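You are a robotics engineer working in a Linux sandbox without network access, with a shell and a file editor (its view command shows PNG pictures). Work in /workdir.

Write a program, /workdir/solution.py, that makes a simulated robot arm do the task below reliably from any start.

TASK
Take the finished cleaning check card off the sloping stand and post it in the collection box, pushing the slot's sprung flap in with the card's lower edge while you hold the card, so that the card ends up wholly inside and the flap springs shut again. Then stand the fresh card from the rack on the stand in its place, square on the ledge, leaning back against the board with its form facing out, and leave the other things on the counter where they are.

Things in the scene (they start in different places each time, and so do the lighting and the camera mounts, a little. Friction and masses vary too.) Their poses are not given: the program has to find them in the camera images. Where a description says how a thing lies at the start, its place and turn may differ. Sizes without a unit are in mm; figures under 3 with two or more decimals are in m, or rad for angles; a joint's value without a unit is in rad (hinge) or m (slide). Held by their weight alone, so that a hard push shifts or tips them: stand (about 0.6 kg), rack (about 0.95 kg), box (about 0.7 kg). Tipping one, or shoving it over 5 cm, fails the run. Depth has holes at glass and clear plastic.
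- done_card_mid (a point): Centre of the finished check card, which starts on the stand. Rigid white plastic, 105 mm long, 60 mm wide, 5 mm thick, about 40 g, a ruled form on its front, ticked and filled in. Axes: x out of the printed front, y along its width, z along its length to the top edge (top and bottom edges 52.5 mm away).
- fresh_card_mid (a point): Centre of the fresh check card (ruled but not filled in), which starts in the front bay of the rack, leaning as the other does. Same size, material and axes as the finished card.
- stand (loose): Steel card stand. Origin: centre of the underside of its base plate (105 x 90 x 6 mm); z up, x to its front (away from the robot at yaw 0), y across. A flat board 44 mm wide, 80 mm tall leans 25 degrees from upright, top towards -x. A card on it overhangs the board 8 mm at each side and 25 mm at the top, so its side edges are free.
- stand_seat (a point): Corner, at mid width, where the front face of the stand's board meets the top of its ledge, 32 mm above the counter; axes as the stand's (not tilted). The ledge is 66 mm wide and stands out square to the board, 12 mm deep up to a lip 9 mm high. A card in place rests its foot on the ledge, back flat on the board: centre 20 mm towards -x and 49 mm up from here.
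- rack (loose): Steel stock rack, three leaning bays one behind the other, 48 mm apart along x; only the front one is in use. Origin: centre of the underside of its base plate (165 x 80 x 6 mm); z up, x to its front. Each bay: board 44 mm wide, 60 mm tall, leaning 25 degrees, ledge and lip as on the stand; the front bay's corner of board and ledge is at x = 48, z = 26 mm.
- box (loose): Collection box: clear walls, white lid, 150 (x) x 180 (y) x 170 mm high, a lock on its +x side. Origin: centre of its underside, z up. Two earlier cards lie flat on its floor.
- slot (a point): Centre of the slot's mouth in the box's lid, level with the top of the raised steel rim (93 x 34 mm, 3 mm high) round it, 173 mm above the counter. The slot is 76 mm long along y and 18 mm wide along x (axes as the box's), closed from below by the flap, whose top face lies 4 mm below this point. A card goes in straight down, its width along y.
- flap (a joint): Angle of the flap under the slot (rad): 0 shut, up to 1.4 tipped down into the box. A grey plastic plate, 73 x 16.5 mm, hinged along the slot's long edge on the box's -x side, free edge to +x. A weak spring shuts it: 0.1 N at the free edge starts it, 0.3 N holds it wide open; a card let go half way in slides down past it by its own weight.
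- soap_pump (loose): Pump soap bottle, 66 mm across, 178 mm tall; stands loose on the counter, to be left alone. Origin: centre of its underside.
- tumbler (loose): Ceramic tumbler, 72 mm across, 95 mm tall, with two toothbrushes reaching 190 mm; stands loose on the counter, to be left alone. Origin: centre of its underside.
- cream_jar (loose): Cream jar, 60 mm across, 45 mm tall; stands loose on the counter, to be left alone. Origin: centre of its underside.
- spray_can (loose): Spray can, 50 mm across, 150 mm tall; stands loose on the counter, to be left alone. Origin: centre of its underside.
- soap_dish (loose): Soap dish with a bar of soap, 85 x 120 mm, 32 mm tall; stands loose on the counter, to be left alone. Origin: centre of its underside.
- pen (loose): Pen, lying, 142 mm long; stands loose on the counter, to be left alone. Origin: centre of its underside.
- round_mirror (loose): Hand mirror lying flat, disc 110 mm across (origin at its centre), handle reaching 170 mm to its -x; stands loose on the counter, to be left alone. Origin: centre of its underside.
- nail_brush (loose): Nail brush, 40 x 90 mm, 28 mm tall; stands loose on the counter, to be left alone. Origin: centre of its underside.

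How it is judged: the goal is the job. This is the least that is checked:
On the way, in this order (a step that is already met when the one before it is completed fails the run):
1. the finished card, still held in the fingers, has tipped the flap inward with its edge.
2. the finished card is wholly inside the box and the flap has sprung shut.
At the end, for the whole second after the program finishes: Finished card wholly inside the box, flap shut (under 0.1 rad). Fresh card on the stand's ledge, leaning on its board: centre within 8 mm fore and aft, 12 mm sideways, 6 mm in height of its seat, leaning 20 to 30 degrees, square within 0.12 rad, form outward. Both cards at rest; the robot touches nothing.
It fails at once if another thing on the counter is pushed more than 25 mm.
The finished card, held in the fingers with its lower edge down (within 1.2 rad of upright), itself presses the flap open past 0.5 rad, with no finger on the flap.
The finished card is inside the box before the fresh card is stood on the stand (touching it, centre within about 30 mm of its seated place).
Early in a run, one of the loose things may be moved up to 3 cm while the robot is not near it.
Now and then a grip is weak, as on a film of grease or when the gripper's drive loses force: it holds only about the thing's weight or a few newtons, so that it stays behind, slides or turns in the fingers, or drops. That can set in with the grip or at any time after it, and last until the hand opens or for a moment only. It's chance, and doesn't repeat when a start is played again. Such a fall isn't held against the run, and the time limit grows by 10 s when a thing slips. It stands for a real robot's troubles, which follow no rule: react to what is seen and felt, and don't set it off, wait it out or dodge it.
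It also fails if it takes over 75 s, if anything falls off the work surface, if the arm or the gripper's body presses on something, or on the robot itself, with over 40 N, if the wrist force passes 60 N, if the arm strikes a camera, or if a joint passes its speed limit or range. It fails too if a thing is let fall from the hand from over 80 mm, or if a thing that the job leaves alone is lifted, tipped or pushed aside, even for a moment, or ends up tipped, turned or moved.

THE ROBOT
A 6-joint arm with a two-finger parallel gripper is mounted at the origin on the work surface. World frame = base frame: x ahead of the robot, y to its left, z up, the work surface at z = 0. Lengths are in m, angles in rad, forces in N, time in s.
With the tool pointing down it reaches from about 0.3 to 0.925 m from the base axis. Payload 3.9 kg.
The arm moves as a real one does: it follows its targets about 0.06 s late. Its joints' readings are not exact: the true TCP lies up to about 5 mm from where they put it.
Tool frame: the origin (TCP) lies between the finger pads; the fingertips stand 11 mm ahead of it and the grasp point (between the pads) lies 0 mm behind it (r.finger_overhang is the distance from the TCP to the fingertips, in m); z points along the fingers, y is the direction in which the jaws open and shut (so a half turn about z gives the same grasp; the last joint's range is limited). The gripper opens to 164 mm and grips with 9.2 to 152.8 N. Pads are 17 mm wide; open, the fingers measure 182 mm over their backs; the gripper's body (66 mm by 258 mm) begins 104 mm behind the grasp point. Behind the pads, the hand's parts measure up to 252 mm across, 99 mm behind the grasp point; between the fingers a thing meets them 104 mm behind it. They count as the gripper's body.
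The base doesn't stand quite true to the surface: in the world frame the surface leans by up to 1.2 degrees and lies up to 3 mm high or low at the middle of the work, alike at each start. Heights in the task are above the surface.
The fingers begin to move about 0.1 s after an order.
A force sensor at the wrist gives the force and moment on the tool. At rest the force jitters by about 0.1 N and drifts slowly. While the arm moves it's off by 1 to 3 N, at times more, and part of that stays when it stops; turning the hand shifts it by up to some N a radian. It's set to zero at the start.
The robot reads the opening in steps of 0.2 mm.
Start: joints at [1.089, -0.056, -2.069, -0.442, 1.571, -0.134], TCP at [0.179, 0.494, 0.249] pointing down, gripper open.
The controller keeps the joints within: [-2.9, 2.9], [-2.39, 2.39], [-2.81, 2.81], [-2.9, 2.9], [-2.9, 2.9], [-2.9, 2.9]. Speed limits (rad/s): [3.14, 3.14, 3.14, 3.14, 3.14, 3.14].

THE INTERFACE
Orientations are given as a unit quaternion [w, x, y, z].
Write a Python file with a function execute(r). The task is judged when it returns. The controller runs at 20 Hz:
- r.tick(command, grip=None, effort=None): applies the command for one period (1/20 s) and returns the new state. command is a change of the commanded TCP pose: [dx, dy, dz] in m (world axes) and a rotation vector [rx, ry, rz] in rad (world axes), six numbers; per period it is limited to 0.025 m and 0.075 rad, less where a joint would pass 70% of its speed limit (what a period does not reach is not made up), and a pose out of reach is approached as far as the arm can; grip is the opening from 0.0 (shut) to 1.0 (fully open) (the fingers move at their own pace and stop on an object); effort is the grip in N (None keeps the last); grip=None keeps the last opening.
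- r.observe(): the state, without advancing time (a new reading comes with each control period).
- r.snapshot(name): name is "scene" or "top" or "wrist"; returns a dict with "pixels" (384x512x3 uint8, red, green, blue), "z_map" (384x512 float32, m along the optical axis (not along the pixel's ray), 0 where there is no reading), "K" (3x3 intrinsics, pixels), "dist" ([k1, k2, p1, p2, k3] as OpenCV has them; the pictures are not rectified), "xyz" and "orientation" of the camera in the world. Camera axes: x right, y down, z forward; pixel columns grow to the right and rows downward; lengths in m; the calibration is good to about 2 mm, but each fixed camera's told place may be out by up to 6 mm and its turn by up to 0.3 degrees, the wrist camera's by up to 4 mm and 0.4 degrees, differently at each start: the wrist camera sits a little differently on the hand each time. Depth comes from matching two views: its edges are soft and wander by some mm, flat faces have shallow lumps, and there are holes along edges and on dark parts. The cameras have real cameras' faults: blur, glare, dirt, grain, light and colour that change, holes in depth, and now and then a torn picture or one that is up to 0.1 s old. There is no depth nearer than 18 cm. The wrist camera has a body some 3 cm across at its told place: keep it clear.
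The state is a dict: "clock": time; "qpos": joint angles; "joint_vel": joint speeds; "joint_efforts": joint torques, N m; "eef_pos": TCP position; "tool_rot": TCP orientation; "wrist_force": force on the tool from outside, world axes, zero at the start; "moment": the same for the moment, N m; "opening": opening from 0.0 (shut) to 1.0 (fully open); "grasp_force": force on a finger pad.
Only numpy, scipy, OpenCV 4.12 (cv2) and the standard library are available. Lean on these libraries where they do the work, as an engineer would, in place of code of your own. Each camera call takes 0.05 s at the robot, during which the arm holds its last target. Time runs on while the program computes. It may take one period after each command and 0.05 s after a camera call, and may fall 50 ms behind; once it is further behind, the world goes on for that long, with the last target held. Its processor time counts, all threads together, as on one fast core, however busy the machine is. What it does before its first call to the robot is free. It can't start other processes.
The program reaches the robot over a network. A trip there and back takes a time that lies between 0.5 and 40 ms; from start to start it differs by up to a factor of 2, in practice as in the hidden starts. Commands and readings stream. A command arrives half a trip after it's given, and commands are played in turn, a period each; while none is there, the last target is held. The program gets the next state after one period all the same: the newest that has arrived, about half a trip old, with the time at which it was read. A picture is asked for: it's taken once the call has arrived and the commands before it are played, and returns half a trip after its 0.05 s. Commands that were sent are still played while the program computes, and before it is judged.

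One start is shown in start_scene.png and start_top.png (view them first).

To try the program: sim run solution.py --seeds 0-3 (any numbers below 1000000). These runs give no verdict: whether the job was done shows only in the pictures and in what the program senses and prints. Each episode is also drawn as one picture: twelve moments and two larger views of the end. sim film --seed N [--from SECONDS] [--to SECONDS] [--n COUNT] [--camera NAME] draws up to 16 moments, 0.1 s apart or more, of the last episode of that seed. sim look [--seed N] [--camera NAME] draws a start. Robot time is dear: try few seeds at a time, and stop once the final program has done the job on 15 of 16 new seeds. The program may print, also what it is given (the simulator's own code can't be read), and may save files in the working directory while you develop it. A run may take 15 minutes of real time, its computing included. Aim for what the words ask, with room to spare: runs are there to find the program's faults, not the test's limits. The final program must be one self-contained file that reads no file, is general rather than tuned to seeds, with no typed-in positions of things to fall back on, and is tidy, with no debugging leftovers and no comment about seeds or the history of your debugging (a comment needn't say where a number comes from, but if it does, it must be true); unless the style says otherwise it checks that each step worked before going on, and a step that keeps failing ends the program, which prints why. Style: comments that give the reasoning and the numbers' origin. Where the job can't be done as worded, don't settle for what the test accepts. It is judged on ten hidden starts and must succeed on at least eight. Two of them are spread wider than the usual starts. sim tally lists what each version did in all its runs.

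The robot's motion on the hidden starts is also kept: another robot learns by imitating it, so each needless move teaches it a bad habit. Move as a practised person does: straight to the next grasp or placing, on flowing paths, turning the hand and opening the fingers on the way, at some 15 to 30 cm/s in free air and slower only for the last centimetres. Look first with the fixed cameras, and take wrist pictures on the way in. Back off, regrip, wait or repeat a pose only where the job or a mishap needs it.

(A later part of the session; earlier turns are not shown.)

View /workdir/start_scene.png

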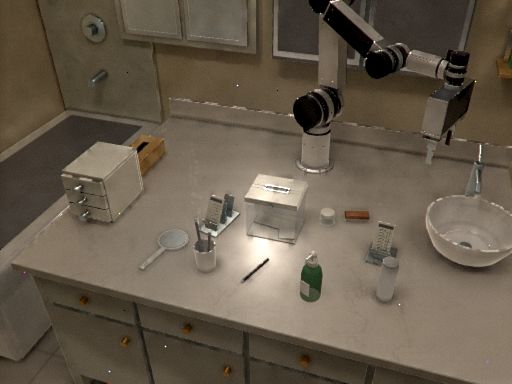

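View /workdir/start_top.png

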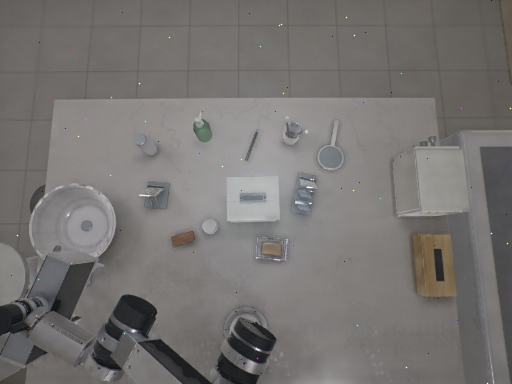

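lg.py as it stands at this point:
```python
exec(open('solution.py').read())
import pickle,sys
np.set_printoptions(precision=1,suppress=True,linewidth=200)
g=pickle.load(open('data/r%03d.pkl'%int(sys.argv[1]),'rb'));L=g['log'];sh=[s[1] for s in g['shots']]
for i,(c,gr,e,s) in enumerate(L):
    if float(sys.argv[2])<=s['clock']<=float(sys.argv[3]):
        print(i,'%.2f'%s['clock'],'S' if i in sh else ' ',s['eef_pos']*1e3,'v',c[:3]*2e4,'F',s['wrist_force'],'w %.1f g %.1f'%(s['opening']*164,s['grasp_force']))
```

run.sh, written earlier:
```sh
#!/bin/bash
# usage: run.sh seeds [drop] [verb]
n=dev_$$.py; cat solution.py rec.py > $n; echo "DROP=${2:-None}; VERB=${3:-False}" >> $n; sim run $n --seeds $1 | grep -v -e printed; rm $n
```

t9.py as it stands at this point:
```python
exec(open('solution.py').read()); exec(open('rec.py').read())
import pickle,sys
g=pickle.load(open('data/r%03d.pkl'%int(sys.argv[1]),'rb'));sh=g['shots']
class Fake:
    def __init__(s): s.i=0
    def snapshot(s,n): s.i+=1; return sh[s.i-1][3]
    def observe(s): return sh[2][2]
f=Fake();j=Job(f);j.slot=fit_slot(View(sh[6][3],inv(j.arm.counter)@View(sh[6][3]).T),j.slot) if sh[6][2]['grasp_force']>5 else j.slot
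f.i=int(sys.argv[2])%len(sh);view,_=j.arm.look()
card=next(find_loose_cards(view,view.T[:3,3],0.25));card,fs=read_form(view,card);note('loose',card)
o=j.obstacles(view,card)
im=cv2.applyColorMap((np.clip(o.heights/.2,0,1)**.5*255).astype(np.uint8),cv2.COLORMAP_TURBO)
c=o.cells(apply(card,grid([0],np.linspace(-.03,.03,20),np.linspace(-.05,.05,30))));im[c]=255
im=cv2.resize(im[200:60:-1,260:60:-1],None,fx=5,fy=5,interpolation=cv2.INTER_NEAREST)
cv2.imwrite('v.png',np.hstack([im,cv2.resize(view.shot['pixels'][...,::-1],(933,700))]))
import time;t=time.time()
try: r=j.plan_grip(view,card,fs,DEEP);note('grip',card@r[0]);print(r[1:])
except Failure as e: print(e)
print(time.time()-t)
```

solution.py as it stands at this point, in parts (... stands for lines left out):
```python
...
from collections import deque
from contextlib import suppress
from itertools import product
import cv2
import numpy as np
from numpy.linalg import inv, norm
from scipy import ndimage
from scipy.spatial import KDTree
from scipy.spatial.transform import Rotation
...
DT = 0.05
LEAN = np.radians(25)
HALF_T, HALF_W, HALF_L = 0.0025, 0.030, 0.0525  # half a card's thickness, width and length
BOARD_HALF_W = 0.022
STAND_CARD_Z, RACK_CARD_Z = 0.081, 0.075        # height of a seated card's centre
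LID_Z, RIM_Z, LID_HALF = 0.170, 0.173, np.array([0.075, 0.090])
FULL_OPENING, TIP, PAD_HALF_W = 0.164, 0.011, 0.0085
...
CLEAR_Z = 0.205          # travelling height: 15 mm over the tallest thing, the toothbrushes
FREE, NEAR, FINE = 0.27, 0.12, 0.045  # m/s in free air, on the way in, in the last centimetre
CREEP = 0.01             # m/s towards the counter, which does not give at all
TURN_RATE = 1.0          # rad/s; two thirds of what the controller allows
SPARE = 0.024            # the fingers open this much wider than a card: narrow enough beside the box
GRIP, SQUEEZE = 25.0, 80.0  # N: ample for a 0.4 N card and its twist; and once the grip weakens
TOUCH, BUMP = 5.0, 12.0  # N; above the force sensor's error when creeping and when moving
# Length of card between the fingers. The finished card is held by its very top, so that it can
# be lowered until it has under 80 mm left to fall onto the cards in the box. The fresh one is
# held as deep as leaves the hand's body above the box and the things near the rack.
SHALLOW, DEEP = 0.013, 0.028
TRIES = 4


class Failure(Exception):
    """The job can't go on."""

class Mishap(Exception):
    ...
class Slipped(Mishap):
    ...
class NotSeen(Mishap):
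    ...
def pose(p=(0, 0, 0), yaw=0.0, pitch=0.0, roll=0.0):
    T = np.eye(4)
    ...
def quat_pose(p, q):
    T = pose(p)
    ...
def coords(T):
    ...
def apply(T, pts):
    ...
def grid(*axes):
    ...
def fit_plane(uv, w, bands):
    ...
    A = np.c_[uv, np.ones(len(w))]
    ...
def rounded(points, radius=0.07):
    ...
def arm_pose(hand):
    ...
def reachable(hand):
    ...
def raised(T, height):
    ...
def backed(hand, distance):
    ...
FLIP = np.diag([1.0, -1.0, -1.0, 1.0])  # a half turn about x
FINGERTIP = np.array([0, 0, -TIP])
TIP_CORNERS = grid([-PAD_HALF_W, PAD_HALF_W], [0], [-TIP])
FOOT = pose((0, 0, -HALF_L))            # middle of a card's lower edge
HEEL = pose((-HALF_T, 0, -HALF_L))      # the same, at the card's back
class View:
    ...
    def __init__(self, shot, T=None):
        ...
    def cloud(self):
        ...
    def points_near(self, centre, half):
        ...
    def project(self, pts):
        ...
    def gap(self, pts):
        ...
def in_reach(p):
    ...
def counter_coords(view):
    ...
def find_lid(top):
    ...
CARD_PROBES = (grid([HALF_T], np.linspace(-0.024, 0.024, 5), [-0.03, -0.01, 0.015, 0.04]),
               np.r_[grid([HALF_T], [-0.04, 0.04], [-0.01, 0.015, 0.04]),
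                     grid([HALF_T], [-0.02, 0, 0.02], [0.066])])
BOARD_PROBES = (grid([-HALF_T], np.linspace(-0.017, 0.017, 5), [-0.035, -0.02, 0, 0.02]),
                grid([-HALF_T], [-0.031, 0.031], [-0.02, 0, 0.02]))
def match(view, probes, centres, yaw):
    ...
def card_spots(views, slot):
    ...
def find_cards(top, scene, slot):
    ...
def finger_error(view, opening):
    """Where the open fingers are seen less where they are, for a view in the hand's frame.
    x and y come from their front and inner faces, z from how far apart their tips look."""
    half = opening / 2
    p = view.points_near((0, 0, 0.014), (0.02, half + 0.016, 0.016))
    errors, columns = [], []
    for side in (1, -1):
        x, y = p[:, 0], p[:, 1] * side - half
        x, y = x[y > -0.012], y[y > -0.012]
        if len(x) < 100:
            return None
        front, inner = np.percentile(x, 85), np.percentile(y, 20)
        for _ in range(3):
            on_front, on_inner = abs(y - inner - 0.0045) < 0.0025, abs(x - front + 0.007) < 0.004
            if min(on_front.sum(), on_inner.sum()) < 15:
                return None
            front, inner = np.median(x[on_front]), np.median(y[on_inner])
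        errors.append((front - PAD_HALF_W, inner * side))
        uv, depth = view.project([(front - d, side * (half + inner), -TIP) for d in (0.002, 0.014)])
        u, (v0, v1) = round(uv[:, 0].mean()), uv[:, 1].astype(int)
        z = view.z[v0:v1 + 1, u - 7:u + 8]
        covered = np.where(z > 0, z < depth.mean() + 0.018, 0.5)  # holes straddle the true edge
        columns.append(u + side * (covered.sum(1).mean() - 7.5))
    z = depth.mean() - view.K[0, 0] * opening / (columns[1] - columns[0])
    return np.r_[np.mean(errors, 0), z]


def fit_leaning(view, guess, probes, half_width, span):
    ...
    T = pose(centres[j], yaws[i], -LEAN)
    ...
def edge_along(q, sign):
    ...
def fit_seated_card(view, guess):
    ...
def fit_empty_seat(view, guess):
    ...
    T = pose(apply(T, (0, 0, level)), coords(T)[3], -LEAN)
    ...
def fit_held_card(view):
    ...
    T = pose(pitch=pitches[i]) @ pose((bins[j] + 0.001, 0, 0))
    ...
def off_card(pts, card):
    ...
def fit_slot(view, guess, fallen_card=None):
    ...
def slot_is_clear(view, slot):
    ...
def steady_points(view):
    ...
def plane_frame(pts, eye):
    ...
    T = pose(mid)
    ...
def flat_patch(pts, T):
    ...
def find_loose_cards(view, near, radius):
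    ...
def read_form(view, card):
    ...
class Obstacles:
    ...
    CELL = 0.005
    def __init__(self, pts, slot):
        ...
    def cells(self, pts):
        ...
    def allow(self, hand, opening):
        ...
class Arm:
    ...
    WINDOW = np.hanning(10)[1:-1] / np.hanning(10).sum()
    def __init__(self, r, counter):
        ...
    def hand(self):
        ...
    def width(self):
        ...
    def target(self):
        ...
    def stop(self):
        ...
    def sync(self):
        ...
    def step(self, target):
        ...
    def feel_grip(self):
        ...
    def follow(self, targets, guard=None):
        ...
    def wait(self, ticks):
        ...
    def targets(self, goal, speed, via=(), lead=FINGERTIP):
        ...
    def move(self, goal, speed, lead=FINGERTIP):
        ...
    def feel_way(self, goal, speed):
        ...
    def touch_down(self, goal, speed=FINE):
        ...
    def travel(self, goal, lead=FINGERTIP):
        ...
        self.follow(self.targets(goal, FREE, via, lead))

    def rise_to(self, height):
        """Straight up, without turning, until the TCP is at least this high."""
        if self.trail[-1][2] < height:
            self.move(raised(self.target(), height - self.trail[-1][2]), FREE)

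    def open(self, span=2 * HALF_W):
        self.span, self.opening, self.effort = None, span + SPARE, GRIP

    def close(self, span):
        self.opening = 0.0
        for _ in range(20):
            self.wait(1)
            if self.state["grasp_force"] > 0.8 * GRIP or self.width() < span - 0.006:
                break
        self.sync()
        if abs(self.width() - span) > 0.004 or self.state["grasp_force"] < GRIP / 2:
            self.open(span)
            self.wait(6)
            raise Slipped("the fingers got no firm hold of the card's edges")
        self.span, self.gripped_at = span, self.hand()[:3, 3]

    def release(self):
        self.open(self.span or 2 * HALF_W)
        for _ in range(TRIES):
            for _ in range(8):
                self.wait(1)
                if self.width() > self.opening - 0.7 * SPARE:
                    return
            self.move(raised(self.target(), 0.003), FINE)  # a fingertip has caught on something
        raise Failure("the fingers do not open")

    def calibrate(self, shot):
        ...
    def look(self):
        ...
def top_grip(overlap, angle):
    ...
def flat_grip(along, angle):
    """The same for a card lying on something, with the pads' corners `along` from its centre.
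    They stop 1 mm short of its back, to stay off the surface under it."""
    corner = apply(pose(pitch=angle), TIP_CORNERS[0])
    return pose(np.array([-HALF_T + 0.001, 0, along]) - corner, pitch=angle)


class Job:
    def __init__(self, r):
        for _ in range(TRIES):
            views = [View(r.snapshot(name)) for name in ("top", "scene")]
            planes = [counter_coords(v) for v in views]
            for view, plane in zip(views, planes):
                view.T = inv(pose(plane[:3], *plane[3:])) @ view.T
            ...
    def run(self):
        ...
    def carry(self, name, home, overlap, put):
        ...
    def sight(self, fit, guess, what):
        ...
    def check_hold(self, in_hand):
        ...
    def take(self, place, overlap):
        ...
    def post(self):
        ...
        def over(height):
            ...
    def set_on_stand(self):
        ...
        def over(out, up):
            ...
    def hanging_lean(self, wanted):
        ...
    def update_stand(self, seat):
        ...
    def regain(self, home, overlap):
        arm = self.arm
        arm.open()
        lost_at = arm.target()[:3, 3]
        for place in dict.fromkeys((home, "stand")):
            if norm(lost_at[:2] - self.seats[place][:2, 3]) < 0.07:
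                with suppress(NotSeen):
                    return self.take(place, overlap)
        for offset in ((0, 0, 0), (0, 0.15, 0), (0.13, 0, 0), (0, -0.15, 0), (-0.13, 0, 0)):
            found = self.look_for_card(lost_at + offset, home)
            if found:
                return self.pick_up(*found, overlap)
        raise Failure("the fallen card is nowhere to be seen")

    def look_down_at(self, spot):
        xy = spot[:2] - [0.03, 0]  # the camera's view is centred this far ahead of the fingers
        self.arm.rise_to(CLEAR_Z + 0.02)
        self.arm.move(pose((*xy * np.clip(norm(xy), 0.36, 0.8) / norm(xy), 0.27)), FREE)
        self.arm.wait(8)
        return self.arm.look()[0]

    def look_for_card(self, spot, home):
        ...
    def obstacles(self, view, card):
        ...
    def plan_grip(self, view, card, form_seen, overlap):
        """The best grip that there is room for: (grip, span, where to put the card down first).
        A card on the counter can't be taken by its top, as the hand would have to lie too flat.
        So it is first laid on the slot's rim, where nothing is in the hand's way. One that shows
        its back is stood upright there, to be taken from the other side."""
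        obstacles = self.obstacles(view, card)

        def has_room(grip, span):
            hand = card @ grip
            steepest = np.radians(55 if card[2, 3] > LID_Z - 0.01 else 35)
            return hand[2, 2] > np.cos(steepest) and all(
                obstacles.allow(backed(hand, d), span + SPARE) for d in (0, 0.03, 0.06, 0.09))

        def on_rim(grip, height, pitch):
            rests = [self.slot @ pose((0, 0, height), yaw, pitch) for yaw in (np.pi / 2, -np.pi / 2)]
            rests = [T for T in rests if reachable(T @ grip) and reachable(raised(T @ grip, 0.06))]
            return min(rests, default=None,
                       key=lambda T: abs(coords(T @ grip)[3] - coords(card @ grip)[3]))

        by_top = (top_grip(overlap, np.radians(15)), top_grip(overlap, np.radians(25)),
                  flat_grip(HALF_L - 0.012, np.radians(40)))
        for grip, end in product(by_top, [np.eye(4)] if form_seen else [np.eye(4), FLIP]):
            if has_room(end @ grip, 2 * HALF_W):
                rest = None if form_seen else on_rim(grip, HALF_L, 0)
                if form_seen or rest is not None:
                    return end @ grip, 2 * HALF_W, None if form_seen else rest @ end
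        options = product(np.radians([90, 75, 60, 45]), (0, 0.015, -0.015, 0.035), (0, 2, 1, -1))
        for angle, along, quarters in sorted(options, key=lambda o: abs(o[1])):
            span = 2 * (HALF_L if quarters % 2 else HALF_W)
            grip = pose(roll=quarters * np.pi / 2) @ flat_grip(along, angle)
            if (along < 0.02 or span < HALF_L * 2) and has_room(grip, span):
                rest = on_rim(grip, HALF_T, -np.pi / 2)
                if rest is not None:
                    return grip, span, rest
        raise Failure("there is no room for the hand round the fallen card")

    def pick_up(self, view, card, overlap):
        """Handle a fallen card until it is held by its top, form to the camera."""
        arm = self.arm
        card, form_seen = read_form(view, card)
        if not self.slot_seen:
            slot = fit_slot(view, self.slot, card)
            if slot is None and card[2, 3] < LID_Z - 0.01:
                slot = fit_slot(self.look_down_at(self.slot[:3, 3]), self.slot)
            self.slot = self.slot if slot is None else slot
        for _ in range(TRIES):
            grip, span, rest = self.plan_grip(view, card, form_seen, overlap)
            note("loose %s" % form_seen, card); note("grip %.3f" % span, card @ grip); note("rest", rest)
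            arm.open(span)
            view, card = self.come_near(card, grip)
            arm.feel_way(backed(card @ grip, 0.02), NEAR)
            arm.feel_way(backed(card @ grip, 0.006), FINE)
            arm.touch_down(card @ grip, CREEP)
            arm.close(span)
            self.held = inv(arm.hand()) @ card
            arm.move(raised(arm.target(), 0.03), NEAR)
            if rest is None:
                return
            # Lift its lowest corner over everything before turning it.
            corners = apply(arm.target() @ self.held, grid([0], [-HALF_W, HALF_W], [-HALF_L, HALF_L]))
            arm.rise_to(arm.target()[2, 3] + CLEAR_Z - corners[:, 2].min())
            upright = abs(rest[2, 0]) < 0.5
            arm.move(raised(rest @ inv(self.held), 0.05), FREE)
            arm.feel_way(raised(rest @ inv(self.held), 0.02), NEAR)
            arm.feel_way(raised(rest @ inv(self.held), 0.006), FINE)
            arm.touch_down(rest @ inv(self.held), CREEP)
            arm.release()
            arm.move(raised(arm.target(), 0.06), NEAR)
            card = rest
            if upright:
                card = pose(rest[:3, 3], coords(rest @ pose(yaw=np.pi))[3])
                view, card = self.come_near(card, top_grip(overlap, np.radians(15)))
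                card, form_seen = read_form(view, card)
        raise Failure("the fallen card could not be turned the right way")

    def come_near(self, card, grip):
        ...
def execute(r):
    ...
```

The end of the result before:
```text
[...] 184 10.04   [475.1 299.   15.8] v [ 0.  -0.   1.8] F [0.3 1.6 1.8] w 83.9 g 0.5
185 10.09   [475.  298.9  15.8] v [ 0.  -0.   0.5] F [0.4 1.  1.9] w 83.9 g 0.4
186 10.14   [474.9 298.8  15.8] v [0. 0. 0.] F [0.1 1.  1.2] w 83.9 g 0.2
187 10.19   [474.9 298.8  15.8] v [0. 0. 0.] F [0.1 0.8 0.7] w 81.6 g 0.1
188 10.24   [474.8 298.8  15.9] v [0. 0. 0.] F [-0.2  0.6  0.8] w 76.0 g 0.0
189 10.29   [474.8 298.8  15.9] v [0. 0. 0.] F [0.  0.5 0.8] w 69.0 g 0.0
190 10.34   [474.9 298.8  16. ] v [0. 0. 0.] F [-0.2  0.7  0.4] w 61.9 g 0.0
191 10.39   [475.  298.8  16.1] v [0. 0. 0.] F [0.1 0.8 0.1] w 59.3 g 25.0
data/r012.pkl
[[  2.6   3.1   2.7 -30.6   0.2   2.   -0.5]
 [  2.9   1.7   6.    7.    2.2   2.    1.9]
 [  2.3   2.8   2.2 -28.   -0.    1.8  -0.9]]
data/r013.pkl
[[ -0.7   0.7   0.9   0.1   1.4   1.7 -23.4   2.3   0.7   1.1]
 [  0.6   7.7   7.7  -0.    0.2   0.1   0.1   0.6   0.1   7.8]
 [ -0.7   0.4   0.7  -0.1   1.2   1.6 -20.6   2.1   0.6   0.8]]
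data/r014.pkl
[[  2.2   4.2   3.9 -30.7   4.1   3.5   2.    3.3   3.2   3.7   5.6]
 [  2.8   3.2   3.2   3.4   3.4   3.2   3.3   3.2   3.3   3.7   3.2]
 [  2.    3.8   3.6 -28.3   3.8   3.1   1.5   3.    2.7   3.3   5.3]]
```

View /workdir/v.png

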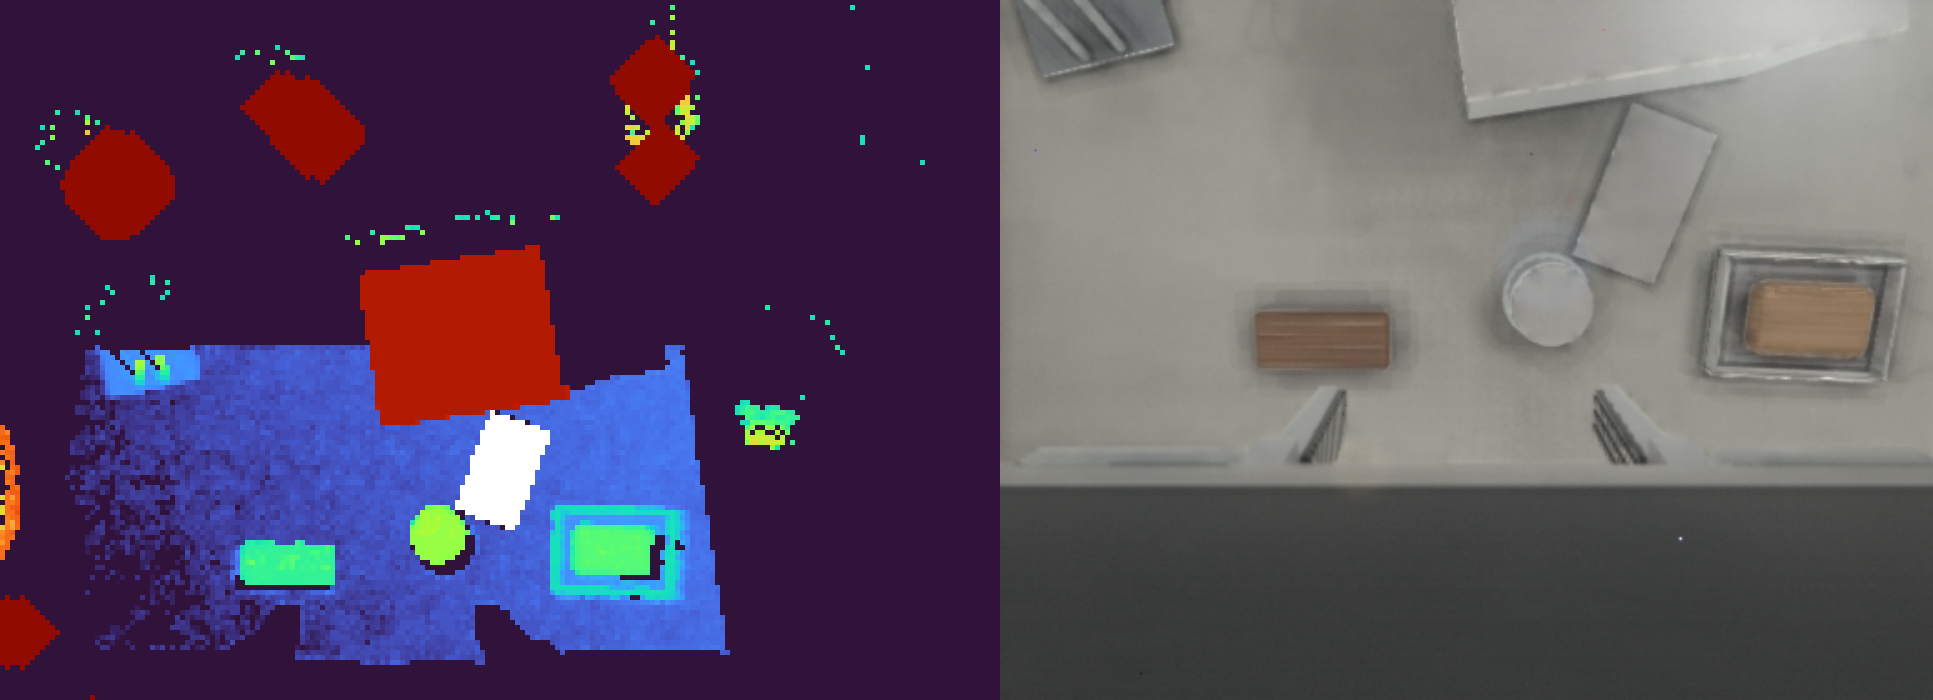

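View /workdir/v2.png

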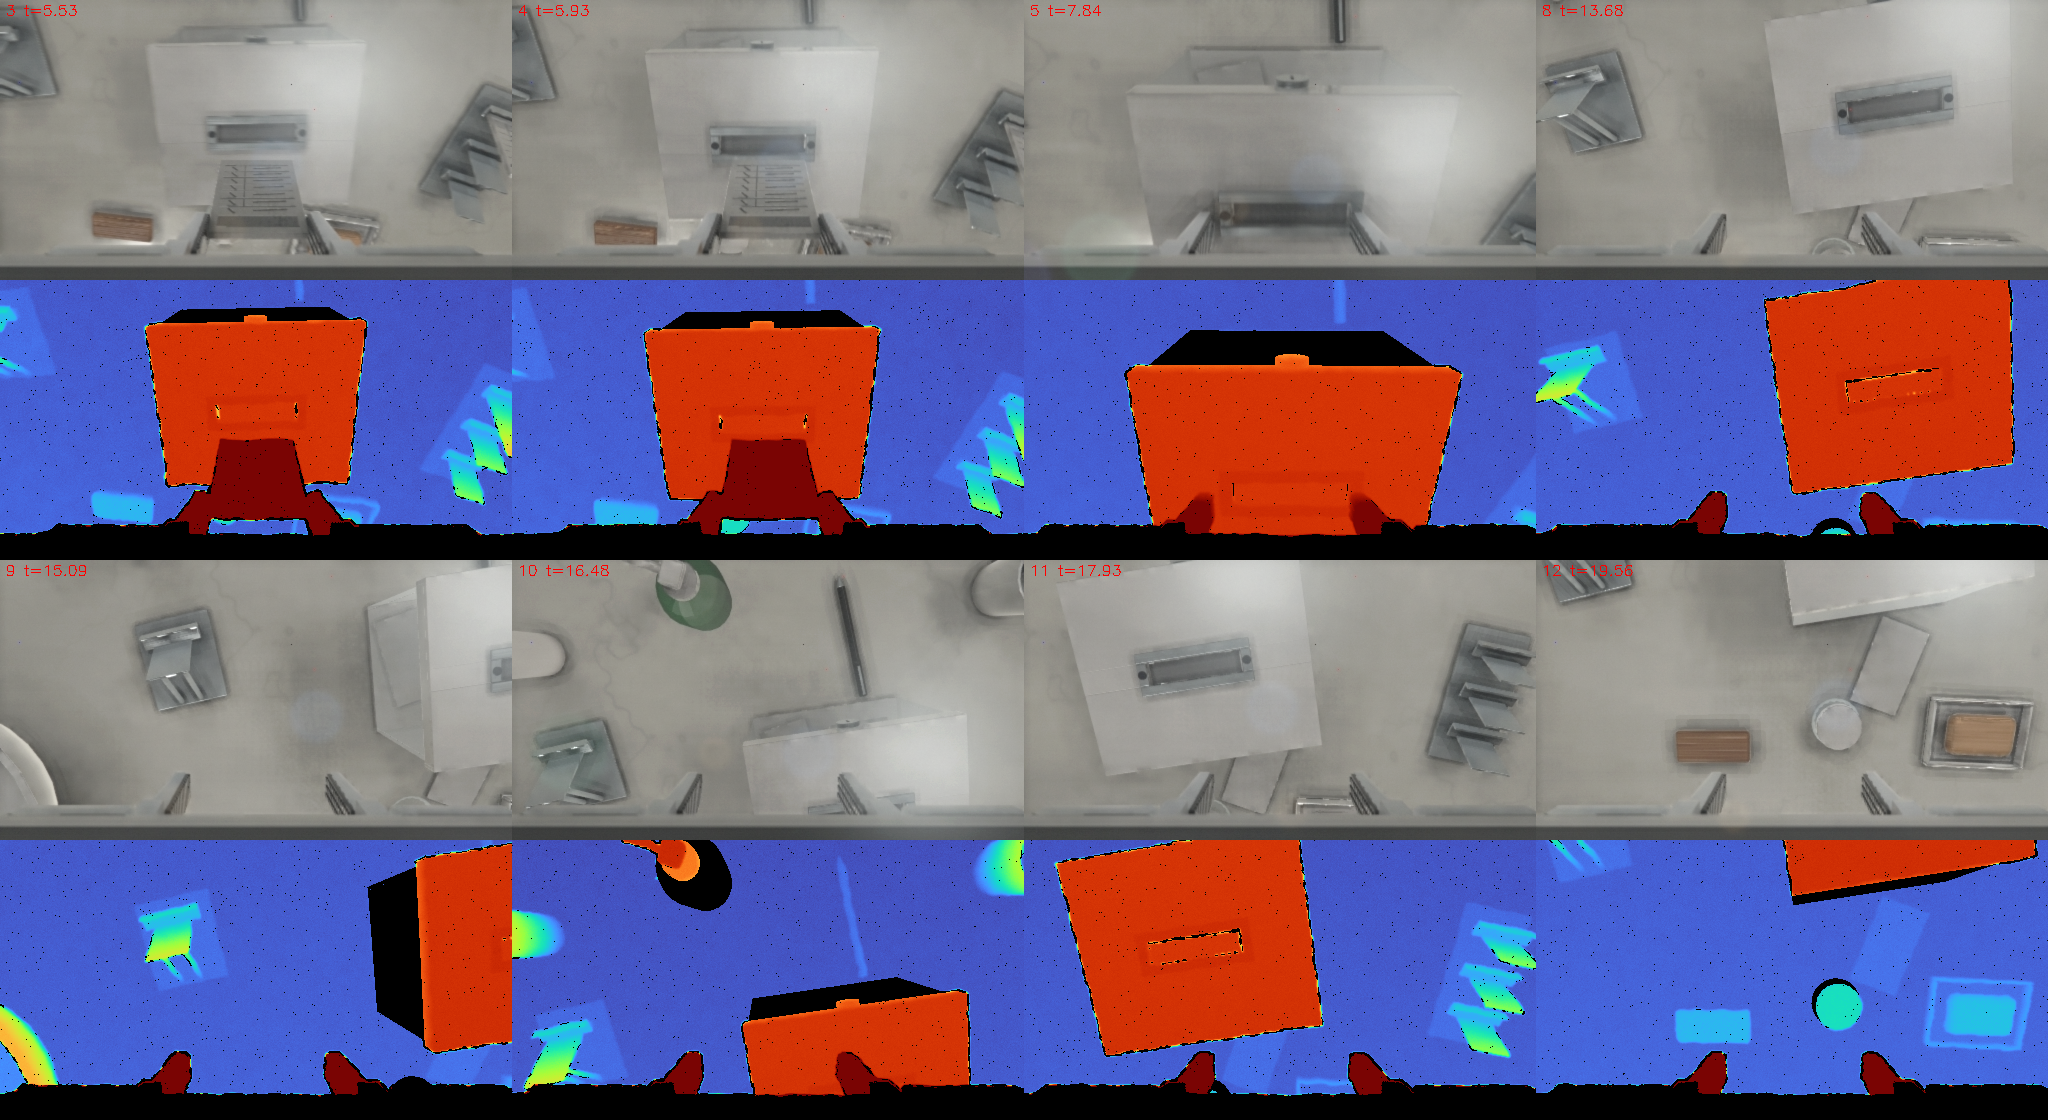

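```bash
cd /workdir; python3 - <<'E'
s=open('solution.py').read()
def rep(a,b):
    global s
    assert s.count(a)==1,(a,s.count(a)); s=s.replace(a,b)
rep('''    z = depth.mean() - view.K[0, 0] * opening / (columns[1] - columns[0])
    return np.r_[np.mean(errors, 0), z]''','''    z = depth.mean() - view.K[0, 0] * opening / (columns[1] - columns[0])
    # The tips reach 2 mm further than this outline suggests, as found by touching the counter.
    return np.r_[np.mean(errors, 0), z - 0.002]''')
rep('SHALLOW, DEEP = 0.013, 0.028','SHALLOW, DEEP = 0.012, 0.028')
rep('((0, 0, 0), (0, 0.15, 0), (0.13, 0, 0), (0, -0.15, 0), (-0.13, 0, 0))','((0, 0, 0), (-0.13, 0, 0), (0, 0.17, 0), (0.16, 0, 0), (0, -0.17, 0))')
rep('xy = spot[:2] - [0.03, 0]  # the camera\'s view is centred this far ahead of the fingers','xy = spot[:2] - [0.07, 0]  # the camera\'s clear view is centred this far ahead of the fingers')
i=s.index('        options = product(');j=s.index('        raise Failure("there is no room')
s=s[:i]+'''        for grip, span, spare in lifting_grips():
            if has_room(grip, span + spare):
                rest = on_rim(grip, HALF_T, -np.pi / 2)
                if rest is not None:
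                    return grip, span, spare, rest
'''+s[j:]
rep('''        def has_room(grip, span):''','''        def has_room(grip, opening):''')
rep('obstacles.allow(backed(hand, d), span + SPARE)','obstacles.allow(backed(hand, d), opening)')
rep('if has_room(end @ grip, 2 * HALF_W):','if has_room(end @ grip, 2 * HALF_W + SPARE):')
rep('return end @ grip, 2 * HALF_W, None if','return end @ grip, 2 * HALF_W, SPARE, None if')
rep('(grip, span, where to put the card down first).','(grip, span, spare opening, where to put\n        the card down first).')
rep('''class Job:''','''def lifting_grips():
    """Ways to lift a fallen card, the squarest and most central first: (grip, span of the card
    between the pads, spare opening). The jaws go across its width or its length. A skewed
    grip holds it by the pads' edges, but lets the hand's long body lie parallel to a wall."""
    grips = []
    for quarters, degrees, skew, along, spare in product(
            (0, 2, 1, -1), (90, 75, 60, 45), (0, 10, -10, 20, -20, 30, -30),
            (0, 0.012, -0.012, 0.024, -0.024, 0.036), (SPARE, SPARE / 2)):
        half_span, half_edge = (HALF_L, HALF_W) if quarters % 2 else (HALF_W, HALF_L)
        turn = np.radians(skew)
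        if abs(along) + half_span * np.tan(abs(turn)) > half_edge - 0.005 or (skew and degrees < 90):
            continue
        grip = (pose(roll=quarters * np.pi / 2) @ pose((0, 0, along), roll=turn)
                @ flat_grip(0, np.radians(degrees)))
        wider = 2 * (half_span / np.cos(turn) - half_span + PAD_HALF_W * np.tan(abs(turn)))
        cost = abs(skew) / 10 + abs(along) / 0.02 + (90 - degrees) / 30 + (spare < SPARE)
        grips.append((cost, grip, 2 * half_span, spare + wider))
    return [g[1:] for g in sorted(grips, key=lambda g: g[0])]


class Job:''')
rep('''    corner = apply(pose(pitch=angle), TIP_CORNERS[0])
''','''    # A tipped pad meets the card with one corner, an upright one with its whole end.
    corner = apply(pose(pitch=angle), TIP_CORNERS[0] if angle < 1.5 else FINGERTIP)
''')
rep('grip, span, rest = self.plan_grip','grip, span, spare, rest = self.plan_grip')
rep('            arm.open(span)\n            view','            arm.open(span + spare)\n            view')
rep('''    def open(self, span=2 * HALF_W):
        self.span, self.opening, self.effort = None, span + SPARE, GRIP

    def close(self, span):
        self.opening = 0.0
''','''    def open(self, opening=2 * HALF_W + SPARE):
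        self.span, self.opening, self.effort = None, opening, GRIP

    def close(self, span):
        opened, self.opening = self.opening, 0.0
''')
rep('''        if abs(self.width() - span) > 0.004 or self.state["grasp_force"] < GRIP / 2:
            self.open(span)
''','''        if not span - 0.004 < self.width() < opened - 0.008 or self.state["grasp_force"] < GRIP / 2:
            self.open(opened)
''')
rep('self.open(self.span or 2 * HALF_W)','self.open(self.width() + SPARE if self.span else self.opening)')
open('solution.py','w').write(s)
E
python3 t9.py 14 -1 2>&1 | tail -8; python3 t9.py 12 -1 2>&1 | tail -8
cat > t10.py <<'E'
exec(open('solution.py').read()); exec(open('rec.py').read())
import pickle,time
rng=np.random.default_rng(0);res=[]
for n in (2,3,4,5,6,7,9,10):
    sh=pickle.load(open('data/r%03d.pkl'%n,'rb'))['shots']
    class Fake:
        i=0
        def snapshot(s,n): s.i+=1; return sh[s.i-1][3]
        def observe(s): return sh[2][2]
    j=Job(Fake());top=j.overview;far=top.points_near((0.55,0,0.11),(0.6,0.8,0.09));far=far[(abs(apply(inv(j.slot),far)[:,:2])>LID_HALF+0.025).any(1)]
    far=far[[len(x)>6 for x in KDTree(far).query_ball_point(far,0.01)]]
    o=Obstacles(far,j.slot);j.obstacles=lambda v,c:o;k=0;r=[]
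    while k<12:
        a=j.seats[rng.choice(['stand','rack'])][:3,3];p=a+(j.slot[:3,3]-a)*rng.random()+rng.normal(size=3)*.05-[.04,0,0]
        c=pose((p[0],p[1],.0025),rng.uniform(-3.14,3.14),-np.pi/2)
        if o.heights[o.cells(apply(c,grid([0],np.linspace(-.03,.03,9),np.linspace(-.052,.052,15))))].max()>0.01: continue
        k+=1
        try: j.plan_grip(None,c,True,DEEP);r.append(1)
        except Failure: r.append(0)
    print(n,r);res+=r
print(np.mean(res))
E
python3 t10.py
```

```text
loose [431.5   0.    6.7 125.6 -89.4  34.4]
grip [431.5   0.1  16.2   0.   -0.3  -0.5]
(0.06, np.float64(0.03403816033108017), array([[-0.        , -0.98814797,  0.15350435,  0.56618684],
       [ 0.        , -0.15350435, -0.98814797,  0.0417803 ],
       [ 1.        ,  0.        ,  0.        ,  0.1792053 ],
       [ 0.        ,  0.        ,  0.        ,  1.        ]]))
0.13781166076660156
loose [ 416.9 -148.     2.7   57.5  -89.6   23.7]
there is no room for the hand round the fallen card
0.23334884643554688
2 [1, 1, 1, 0, 1, 1, 1, 1, 1, 0, 1, 1]
3 [1, 1, 1, 1, 1, 1, 1, 1, 1, 1, 1, 1]
4 [1, 1, 1, 1, 1, 1, 1, 1, 1, 1, 1, 1]
5 [1, 1, 1, 1, 1, 1, 0, 1, 1, 1, 1, 0]
6 [1, 1, 1, 1, 1, 1, 1, 1, 1, 1, 1, 1]
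7 [1, 1, 1, 1, 1, 1, 1, 1, 1, 1, 1, 1]
9 [1, 0, 1, 1, 1, 1, 1, 1, 1, 1, 1, 1]
10 [1, 1, 1, 1, 1, 1, 1, 1, 1, 1, 1, 1]
0.9479166666666666
```

```bash
cd /workdir; ./run.sh 9 "(2,36)" True; ./run.sh 7 "(1,33)"
```

```text
seed 9: ran (30.42 s, 0.25 s of it while the program computed)
  peaks (forces smoothed over 0.04 s; joint_speed as a share of its limit): {'wrist_N': 5.46, 'joint_speed': 0.42}
    the card on the stand [569.8 363.2  83.2  14.5 -25.1   0. ]
    the card on the stand [569.8 363.   82.3  13.4 -25.1  -0. ]
    held [ 12.7   0.  -49.5   0.  -15.1   0. ]
    the slot [566.1  43.6 174.4   9.2   0.    0. ]
    held [ 12.7   0.  -49.5   0.  -15.2   0. ]
    the slot [566.   43.6 174.4   8.8   0.    0. ]
    depth 87.8
    the card on the rack [ 550.5 -282.7   77.7  -10.5  -25.3    0. ]
    the card on the rack [ 550.4 -282.8   77.7  -11.   -25.2    0. ]
    12.9 s, fresh card: the card slipped out of the fingers
    loose True [ 516.9   23.4  175.9 -179.7  -87.   166.3]
    grip 0.060 [516.4  23.4 185.4 -13.5  -2.9   0.7]
    rest [566.   43.6 176.9 -81.2 -90.    0. ]
    loose True [566.   43.6 176.9 -81.2 -90.    0. ]
    grip 0.060 [559.4  86.6 188.9 -81.2 -50.    0. ]
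    rest None
    held [ 15.5   0.  -43.    0.  -36.1   0. ]
    the stand [569.4 359.1  82.3  13.4 -25.    0. ]
    seat [569.4 359.1  82.3  13.4 -25.    0. ]
    held [ 16.1   0.  -44.1   0.  -35.9   0. ]
    seat [569.4 359.   82.3  13.3 -25.   -0. ]
    the card on the stand [569.7 359.5  81.3  13.3 -25.2  -0. ]
    off [-0.   0.3 -1.  -0.1 -0.2 -0. ]
    rec 15 clock 29.0667
seed 9 drawn, picture: /workdir/pics/film_29_9.png
1 run
seed 7: ran (49.02 s, 1.67 s of it while the program computed)
  peaks (forces smoothed over 0.04 s; joint_speed as a share of its limit): {'wrist_N': 11.72, 'joint_speed': 0.6}
    7.2 s, finished card: the card slipped out of the fingers
       force 7.22 [13.2 11.9  1.1] [677.2 -45.1 330.9]
    loose True [ 579.8 -436.1    3.9   61.3  -89.5  -95.4]
    grip 0.060 [ 579.8 -436.    13.4  -34.1   -0.    -0.5]
    rest [666.1 -31.1 174.  -96.6 -90.    0. ]
    loose True [666.1 -31.1 174.  -96.6 -90.    0. ]
    grip 0.060 [671.1  12.  186.  -96.6 -50.   -0. ]
    rest None
       force 26.52 [-2.9  5.3  7.2] [674.9  11.3 189.7]
    26.8 s, finished card: the fingers got no firm hold of the card's edges
    loose True [643.5 -26.1 174.6 167.5 -86.8 110.5]
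    grip 0.060 [636.8  17.  185.8 -85.7 -51.    4.8]
    rest None
    33.9 s, finished card: the card slipped out of the fingers
       force 33.9 [ 0.5  0.7 10.2] [640.1  16.9 189.4]
       force 33.95 [-0.7  1.5  8.2] [640.4  16.6 190.5]
    loose True [640.8 -29.1 174.4 167.3 -87.  116.7]
    grip 0.060 [629.6  13.2 185.5 -79.2 -51.3   4.3]
    rest None
       force 40.58 [0.7 0.9 8.7] [634.7  12.4 189.7]
       force 40.62 [-3.6  0.5 11.4] [635.   12.1 190.3]
       force 40.67 [ 0.6 -0.3 10.6] [635.1  11.9 190.5]
       force 40.73 [ 1.1 -0.3  7.9] [635.1  11.9 190.5]
       force 40.77 [ 1.3 -0.5  8.9] [635.1  11.9 190.5]
    40.8 s, finished card: the fingers got no firm hold of the card's edges
       force 40.83 [ 1.4 -0.8  9.3] [635.1  11.9 190.5]
       force 40.88 [ 1.8 -0.5  9.7] [635.1  11.9 190.5]
    loose True [621.3 -33.4 173.6 165.6 -87.4 119.9]
    grip 0.060 [609.2   8.6 184.7 -77.3 -51.2   3.6]
    rest None
       force 47.41 [ 0.1  1.3 10.1] [611.3   7.2 189.1]
       force 47.46 [1.  0.5 9.9] [611.4   7.  189.5]
       force 47.51 [-5.  -0.3 11.1] [611.4   6.9 189.5]
       force 47.56 [1.8 0.  9.6] [611.5   6.9 189.7]
    47.7 s, finished card: the fingers got no firm hold of the card's edges
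    Stopped: the finished card could not be put in its place
    rec 16 clock 47.7083
seed 7 drawn, picture: /workdir/pics/film_30_7.png
1 run
```

```bash
cd /workdir; python3 lg.py 16 25.7 27;python3 lg.py 16 33.1 34; python3 lg.py 16 6.8 7.5; python3 lg.py 15 20.5 23 | awk 'NR%2'; sim film --seed 7 --from 20 --to 27.5 --n 16 --camera wrist
```

```text
470 25.73   [675.2  14.4 192. ] v [-1.  -7.6 -6.5] F [-0.6 -0.4  0.4] w 83.9 g 0.0
471 25.77   [675.2  14.  191.7] v [-1.  -7.6 -6.5] F [-0.9 -0.2  0.2] w 83.9 g 0.0
472 25.82   [675.1  13.6 191.4] v [-1.  -7.6 -6.5] F [-0.8 -0.2 -0. ] w 83.9 g 0.0
473 25.88   [675.1  13.3 191.1] v [-1.  -7.6 -6.5] F [-0.5  0.1 -0.2] w 83.9 g 0.0
474 25.93   [675.   12.9 190.8] v [-1.  -7.4 -6.3] F [-0.7 -0.1 -0.2] w 83.9 g 0.0
475 25.98   [675.   12.5 190.5] v [-0.9 -6.7 -5.7] F [-0.7  0.2 -0.2] w 83.9 g 0.0
476 26.02   [674.9  12.1 190.2] v [-0.7 -5.4 -4.6] F [-0.7 -0.1 -0.1] w 83.9 g 0.0
477 26.07   [674.9  11.8 189.9] v [-0.5 -3.8 -3.2] F [-0.9 -0.2 -0. ] w 83.9 g 0.0
478 26.12   [674.8  11.6 189.8] v [-0.3 -2.2 -1.8] F [-0.9 -0.6 -0.2] w 83.9 g 0.0
479 26.18   [674.8  11.5 189.6] v [-0.1 -0.9 -0.8] F [-0.9 -0.3  0. ] w 83.9 g 0.0
480 26.23   [674.8  11.4 189.6] v [-0.  -0.2 -0.2] F [-1.  -0.1  0.1] w 83.9 g 0.0
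481 26.27   [674.8  11.4 189.6] v [0. 0. 0.] F [-1.  0.  0.] w 83.9 g 0.0
482 26.32   [674.8  11.4 189.6] v [0. 0. 0.] F [-1.1  0.1 -0.1] w 81.6 g 0.0
483 26.38   [674.8  11.4 189.6] v [0. 0. 0.] F [-1.1  0.   0.1] w 76.0 g 0.0
484 26.43   [674.8  11.4 189.6] v [0. 0. 0.] F [-1.  -0.2 -0.1] w 69.0 g 0.0
485 26.48   [674.8  11.4 189.6] v [0. 0. 0.] F [-1.  -0.1  0. ] w 61.9 g 0.0
486 26.52   [674.9  11.3 189.7] v [0. 0. 0.] F [-2.9  5.3  7.2] w 55.2 g 21.0
487 26.57   [675.2  11.  190.1] v [ 0.  0. -0.] F [-1.1  0.3  0.3] w 47.4 g 2.0
488 26.62   [675.3  11.  190.2] v [0. 0. 0.] F [ 0.2 -0.1  5.3] w 39.8 g 7.0
489 26.68   [675.3  10.9 190.3] v [0. 0. 0.] F [ 0.1 -0.6  4.2] w 41.0 g 2.3
490 26.73   [675.3  10.9 190.3] v [0. 0. 0.] F [ 0.1 -0.5  2.9] w 46.6 g 1.5
491 26.77   [675.3  10.9 190.3] v [0. 0. 0.] F [-0.1 -0.4  1.9] w 53.5 g 0.8
492 26.82   [675.3  10.9 190.2] v [0. 0. 0.] F [-0.3  0.1  0.9] w 60.7 g 0.5
493 26.88   [675.2  11.  190.1] v [ 0.1 -0.   6.5] F [-0.2 -0.4  0.8] w 68.1 g 0.4
494 26.93   [675.  11. 190.] v [ 0.5 -0.1 29.4] F [ 0.6 -0.4  0.6] w 75.5 g 0.3
495 26.98   [674.3  10.9 190.1] v [ 1.2 -0.3 71. ] F [-1.  -0.8 -2.7] w 81.1 g 0.0
613 33.10   [639.3  19.7 190.4] v [ 1.3 -7.6 -6.4] F [-0.8 -0.2  0.2] w 83.9 g 0.0
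614 33.15   [639.4  19.3 190.1] v [ 1.3 -7.6 -6.4] F [-0.8 -0.5  0.3] w 83.9 g 0.0
615 33.20   [639.4  18.9 189.7] v [ 1.3 -7.4 -6.2] F [-0.5 -0.3 -0. ] w 83.9 g 0.0
616 33.25   [639.5  18.5 189.4] v [ 1.2 -6.7 -5.6] F [-0.4 -0.2  0.4] w 83.9 g 0.0
617 33.30   [639.5  18.2 189.1] v [ 1.  -5.4 -4.6] F [-0.6 -0.1  0. ] w 83.9 g 0.0
618 33.35   [639.5  17.9 188.8] v [ 0.7 -3.8 -3.2] F [-0.4 -0.4  0.3] w 83.9 g 0.0
619 33.40   [639.6  17.7 188.6] v [ 0.4 -2.2 -1.8] F [-0.2 -0.2  0.1] w 83.9 g 0.0
620 33.45   [639.6  17.5 188.5] v [ 0.2 -0.9 -0.8] F [-0.1 -0.2  0.1] w 83.9 g 0.0
621 33.50   [639.6  17.4 188.4] v [ 0.  -0.2 -0.2] F [-0.3 -0.3  0.2] w 83.9 g 0.0
622 33.55   [639.6  17.4 188.4] v [ 0. -0.  0.] F [-0.4 -0.2  0.3] w 83.9 g 0.0
623 33.60   [639.6  17.4 188.4] v [0. 0. 0.] F [-0.5  0.   0.4] w 81.6 g 0.0
624 33.65   [639.6  17.4 188.4] v [0. 0. 0.] F [-0.5 -0.1  0.1] w 76.0 g 0.0
625 33.70   [639.6  17.4 188.4] v [0. 0. 0.] F [-0.4 -0.3  0.5] w 69.0 g 0.0
626 33.75   [639.6  17.4 188.4] v [0. 0. 0.] F [-0.3 -0.1  0.3] w 61.9 g 0.0
627 33.80   [639.6  17.4 188.4] v [0. 0. 0.] F [-0.6 -0.1  0.2] w 56.6 g 25.0
628 33.85   [639.7  17.3 188.6] v [ 0.1 -0.   3.1] F [-0.2 -0.1  1.5] w 55.2 g 27.6
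629 33.90   [640.1  16.9 189.4] v [ 0.2 -0.1 14.1] F [ 0.5  0.7 10.2] w 49.3 g 10.9
630 33.95   [640.4  16.6 190.5] v [ 0.6 -0.2 38.1] F [-0.7  1.5  8.2] w 35.7 g 4.3
631 34.00   [639.9  16.6 191.2] v [ 1.3 -0.3 78.1] F [-0.6 -0.5  1.5] w 26.0 g 1.2
127 6.82   [ 614.4 -133.   325.8] v [167.3 233.2  19.5] F [ 0.2 -1.4 -0.1] w 59.1 g 25.0
128 6.87   [ 622.8 -121.4  326.8] v [167.3 232.8  19.2] F [-0.6 -0.8 -0.2] w 59.1 g 25.0
129 6.92   [ 631.2 -109.7  327.7] v [167.3 232.3  18.8] F [-0.1 -1.4 -0.3] w 60.5 g 0.0
130 6.97   [639.6 -98.1 328.7] v [167.3 231.8  18.5] F [-1.2 -0.5  1.4] w 61.2 g 0.0
131 7.02   [648.  -86.6 329.7] v [167.3 231.4  18.2] F [-0.8 -0.1  0.5] w 61.3 g 0.0
132 7.07   [656.4 -75.  330.6] v [162.9 225.   15.3] F [-1.1 -0.4  0.3] w 61.5 g 0.0
133 7.12   [664.6 -63.7 331.4] v [147.4 203.5   6.1] F [-0.1  0.2  0.3] w 59.1 g 0.0
134 7.17   [672.1 -53.2 331.8] v [119.3 164.9 -10.3] F [1.1 0.6 0.2] w 53.4 g 0.0
135 7.22   [677.2 -45.1 330.9] v [-184.8 -245.2    1.8] F [13.2 11.9  1.1] w 46.6 g 0.0
136 7.27   [674.1 -47.4 329.4] v [-23.9   0.2 -19.7] F [-0.9 -0.7 -1.8] w 39.3 g 0.0
137 7.32   [671.3 -51.5 329.5] v [-57.6   0.4 -47.5] F [ 0.7 -2.6  2. ] w 40.4 g 0.0
138 7.37   [668.6 -52.5 328.1] v [-101.3    0.6  -83.5] F [ 2.5 -0.5  1.9] w 46.2 g 0.0
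139 7.42   [664.3 -52.6 324.6] v [-145.     0.8 -119.6] F [ 2.4 -1.1  1.3] w 53.0 g 0.0
140 7.47   [658.  -52.6 319.2] v [-178.8    0.9 -147.6] F [ 3.  -1.4  1.1] w 60.3 g 0.0
390 20.52   [568.7  42.6 199.4] v [  1.8  -0.7 116.9] F [-0.5 -1.1 -1. ] w 83.3 g 0.0
392 20.62   [569.3  42.5 211.5] v [  1.9  -0.7 120. ] F [ 0.4  0.3 -1.4] w 83.3 g 0.0
394 20.73   [569.6  42.5 223.6] v [  1.3   2.7 117. ] F [-1.  -0.2 -0.7] w 83.3 g 0.0
396 20.82   [569.8  43.4 235.1] v [-4.3 37.  87. ] F [-0.8 -1.7  0.2] w 83.8 g 0.0
398 20.93   [569.4  47.2 243.5] v [-13.8  94.3  36.7] F [-0.9 -3.3  0.9] w 83.9 g 0.0
400 21.02   [568.1  56.7 247.5] v [-19.4 128.5   5.9] F [-0.  -2.9  0.2] w 83.9 g 0.0
402 21.12   [566.6  69.7 249.3] v [-20.  131.7   1.8] F [-0.3 -0.3  0.7] w 83.9 g 0.0
404 21.23   [563.9  83.2 248.6] v [-19.9 131.4   0.7] F [-1.4 -0.4 -1.7] w 83.9 g 0.0
406 21.32   [561.7  96.4 248.4] v [-19.9 130.9  -0.4] F [-1.  -1.1 -1. ] w 83.9 g 0.0
408 21.43   [559.7 109.5 248.3] v [-19.8 130.4  -1.4] F [-2.1 -0.5  0.2] w 83.9 g 0.0
410 21.52   [557.7 122.5 248.1] v [-19.7 129.7  -2.4] F [-2.4  0.4 -0.7] w 83.9 g 0.0
412 21.62   [555.6 135.3 247.8] v [-17.3 113.9  -2.7] F [-2.2  1.6 -1.2] w 83.9 g 0.0
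414 21.73   [553.7 146.2 247.1] v [-9.8 64.4 -1.8] F [-1.1  1.9 -1.7] w 83.9 g 0.0
416 21.82   [552.6 152.3 246.7] v [-2.3 15.1 -0.4] F [-1.1  2.1 -0.7] w 83.9 g 0.0
418 21.93   [552.7 153.8 246.9] v [0. 0. 0.] F [-1.2  0.9 -0.7] w 83.9 g 0.0
420 22.08   [553.1 153.7 247.3] v [  1.6 -10.4  -8.5] F [-1.3  0.2 -0.4] w 83.9 g 0.0
422 22.18   [553.8 152.5 246.7] v [  6.9 -44.2 -36.3] F [-1.1  0.8  1.3] w 83.9 g 0.0
424 22.28   [554.6 147.6 242.5] v [ 12.2 -78.  -64. ] F [-2.5  0.9 -0.3] w 83.9 g 0.0
426 22.38   [555.6 139.6 235.7] v [ 13.8 -88.4 -72.6] F [-1.7  0.4  0.3] w 83.9 g 0.0
428 22.48   [556.9 130.6 228.4] v [ 13.8 -88.4 -72.6] F [-0.9 -0.7  0.1] w 83.9 g 0.0
430 22.58   [558.3 121.7 221.1] v [ 13.8 -88.4 -72.6] F [-0.4 -0.2 -0.3] w 83.9 g 0.0
432 22.68   [559.7 112.9 213.9] v [ 12.7 -82.2 -67.5] F [-1.4 -0.6 -1.5] w 83.9 g 0.0
434 22.78   [560.9 104.9 207.3] v [  9.2 -61.9 -51.3] F [-1.9 -0.4  0. ] w 83.9 g 0.0
436 22.88   [561.7  98.8 202.2] v [  5.6 -41.7 -35.1] F [-0.8 -0.2 -0.7] w 83.9 g 0.0
438 22.98   [562.3  94.7 198.7] v [  4.1 -32.1 -27.3] F [-0.8  0.9 -1.1] w 83.9 g 0.0
picture: /workdir/pics/part_2_7.png
```

View /workdir/pics/part_2_7.png

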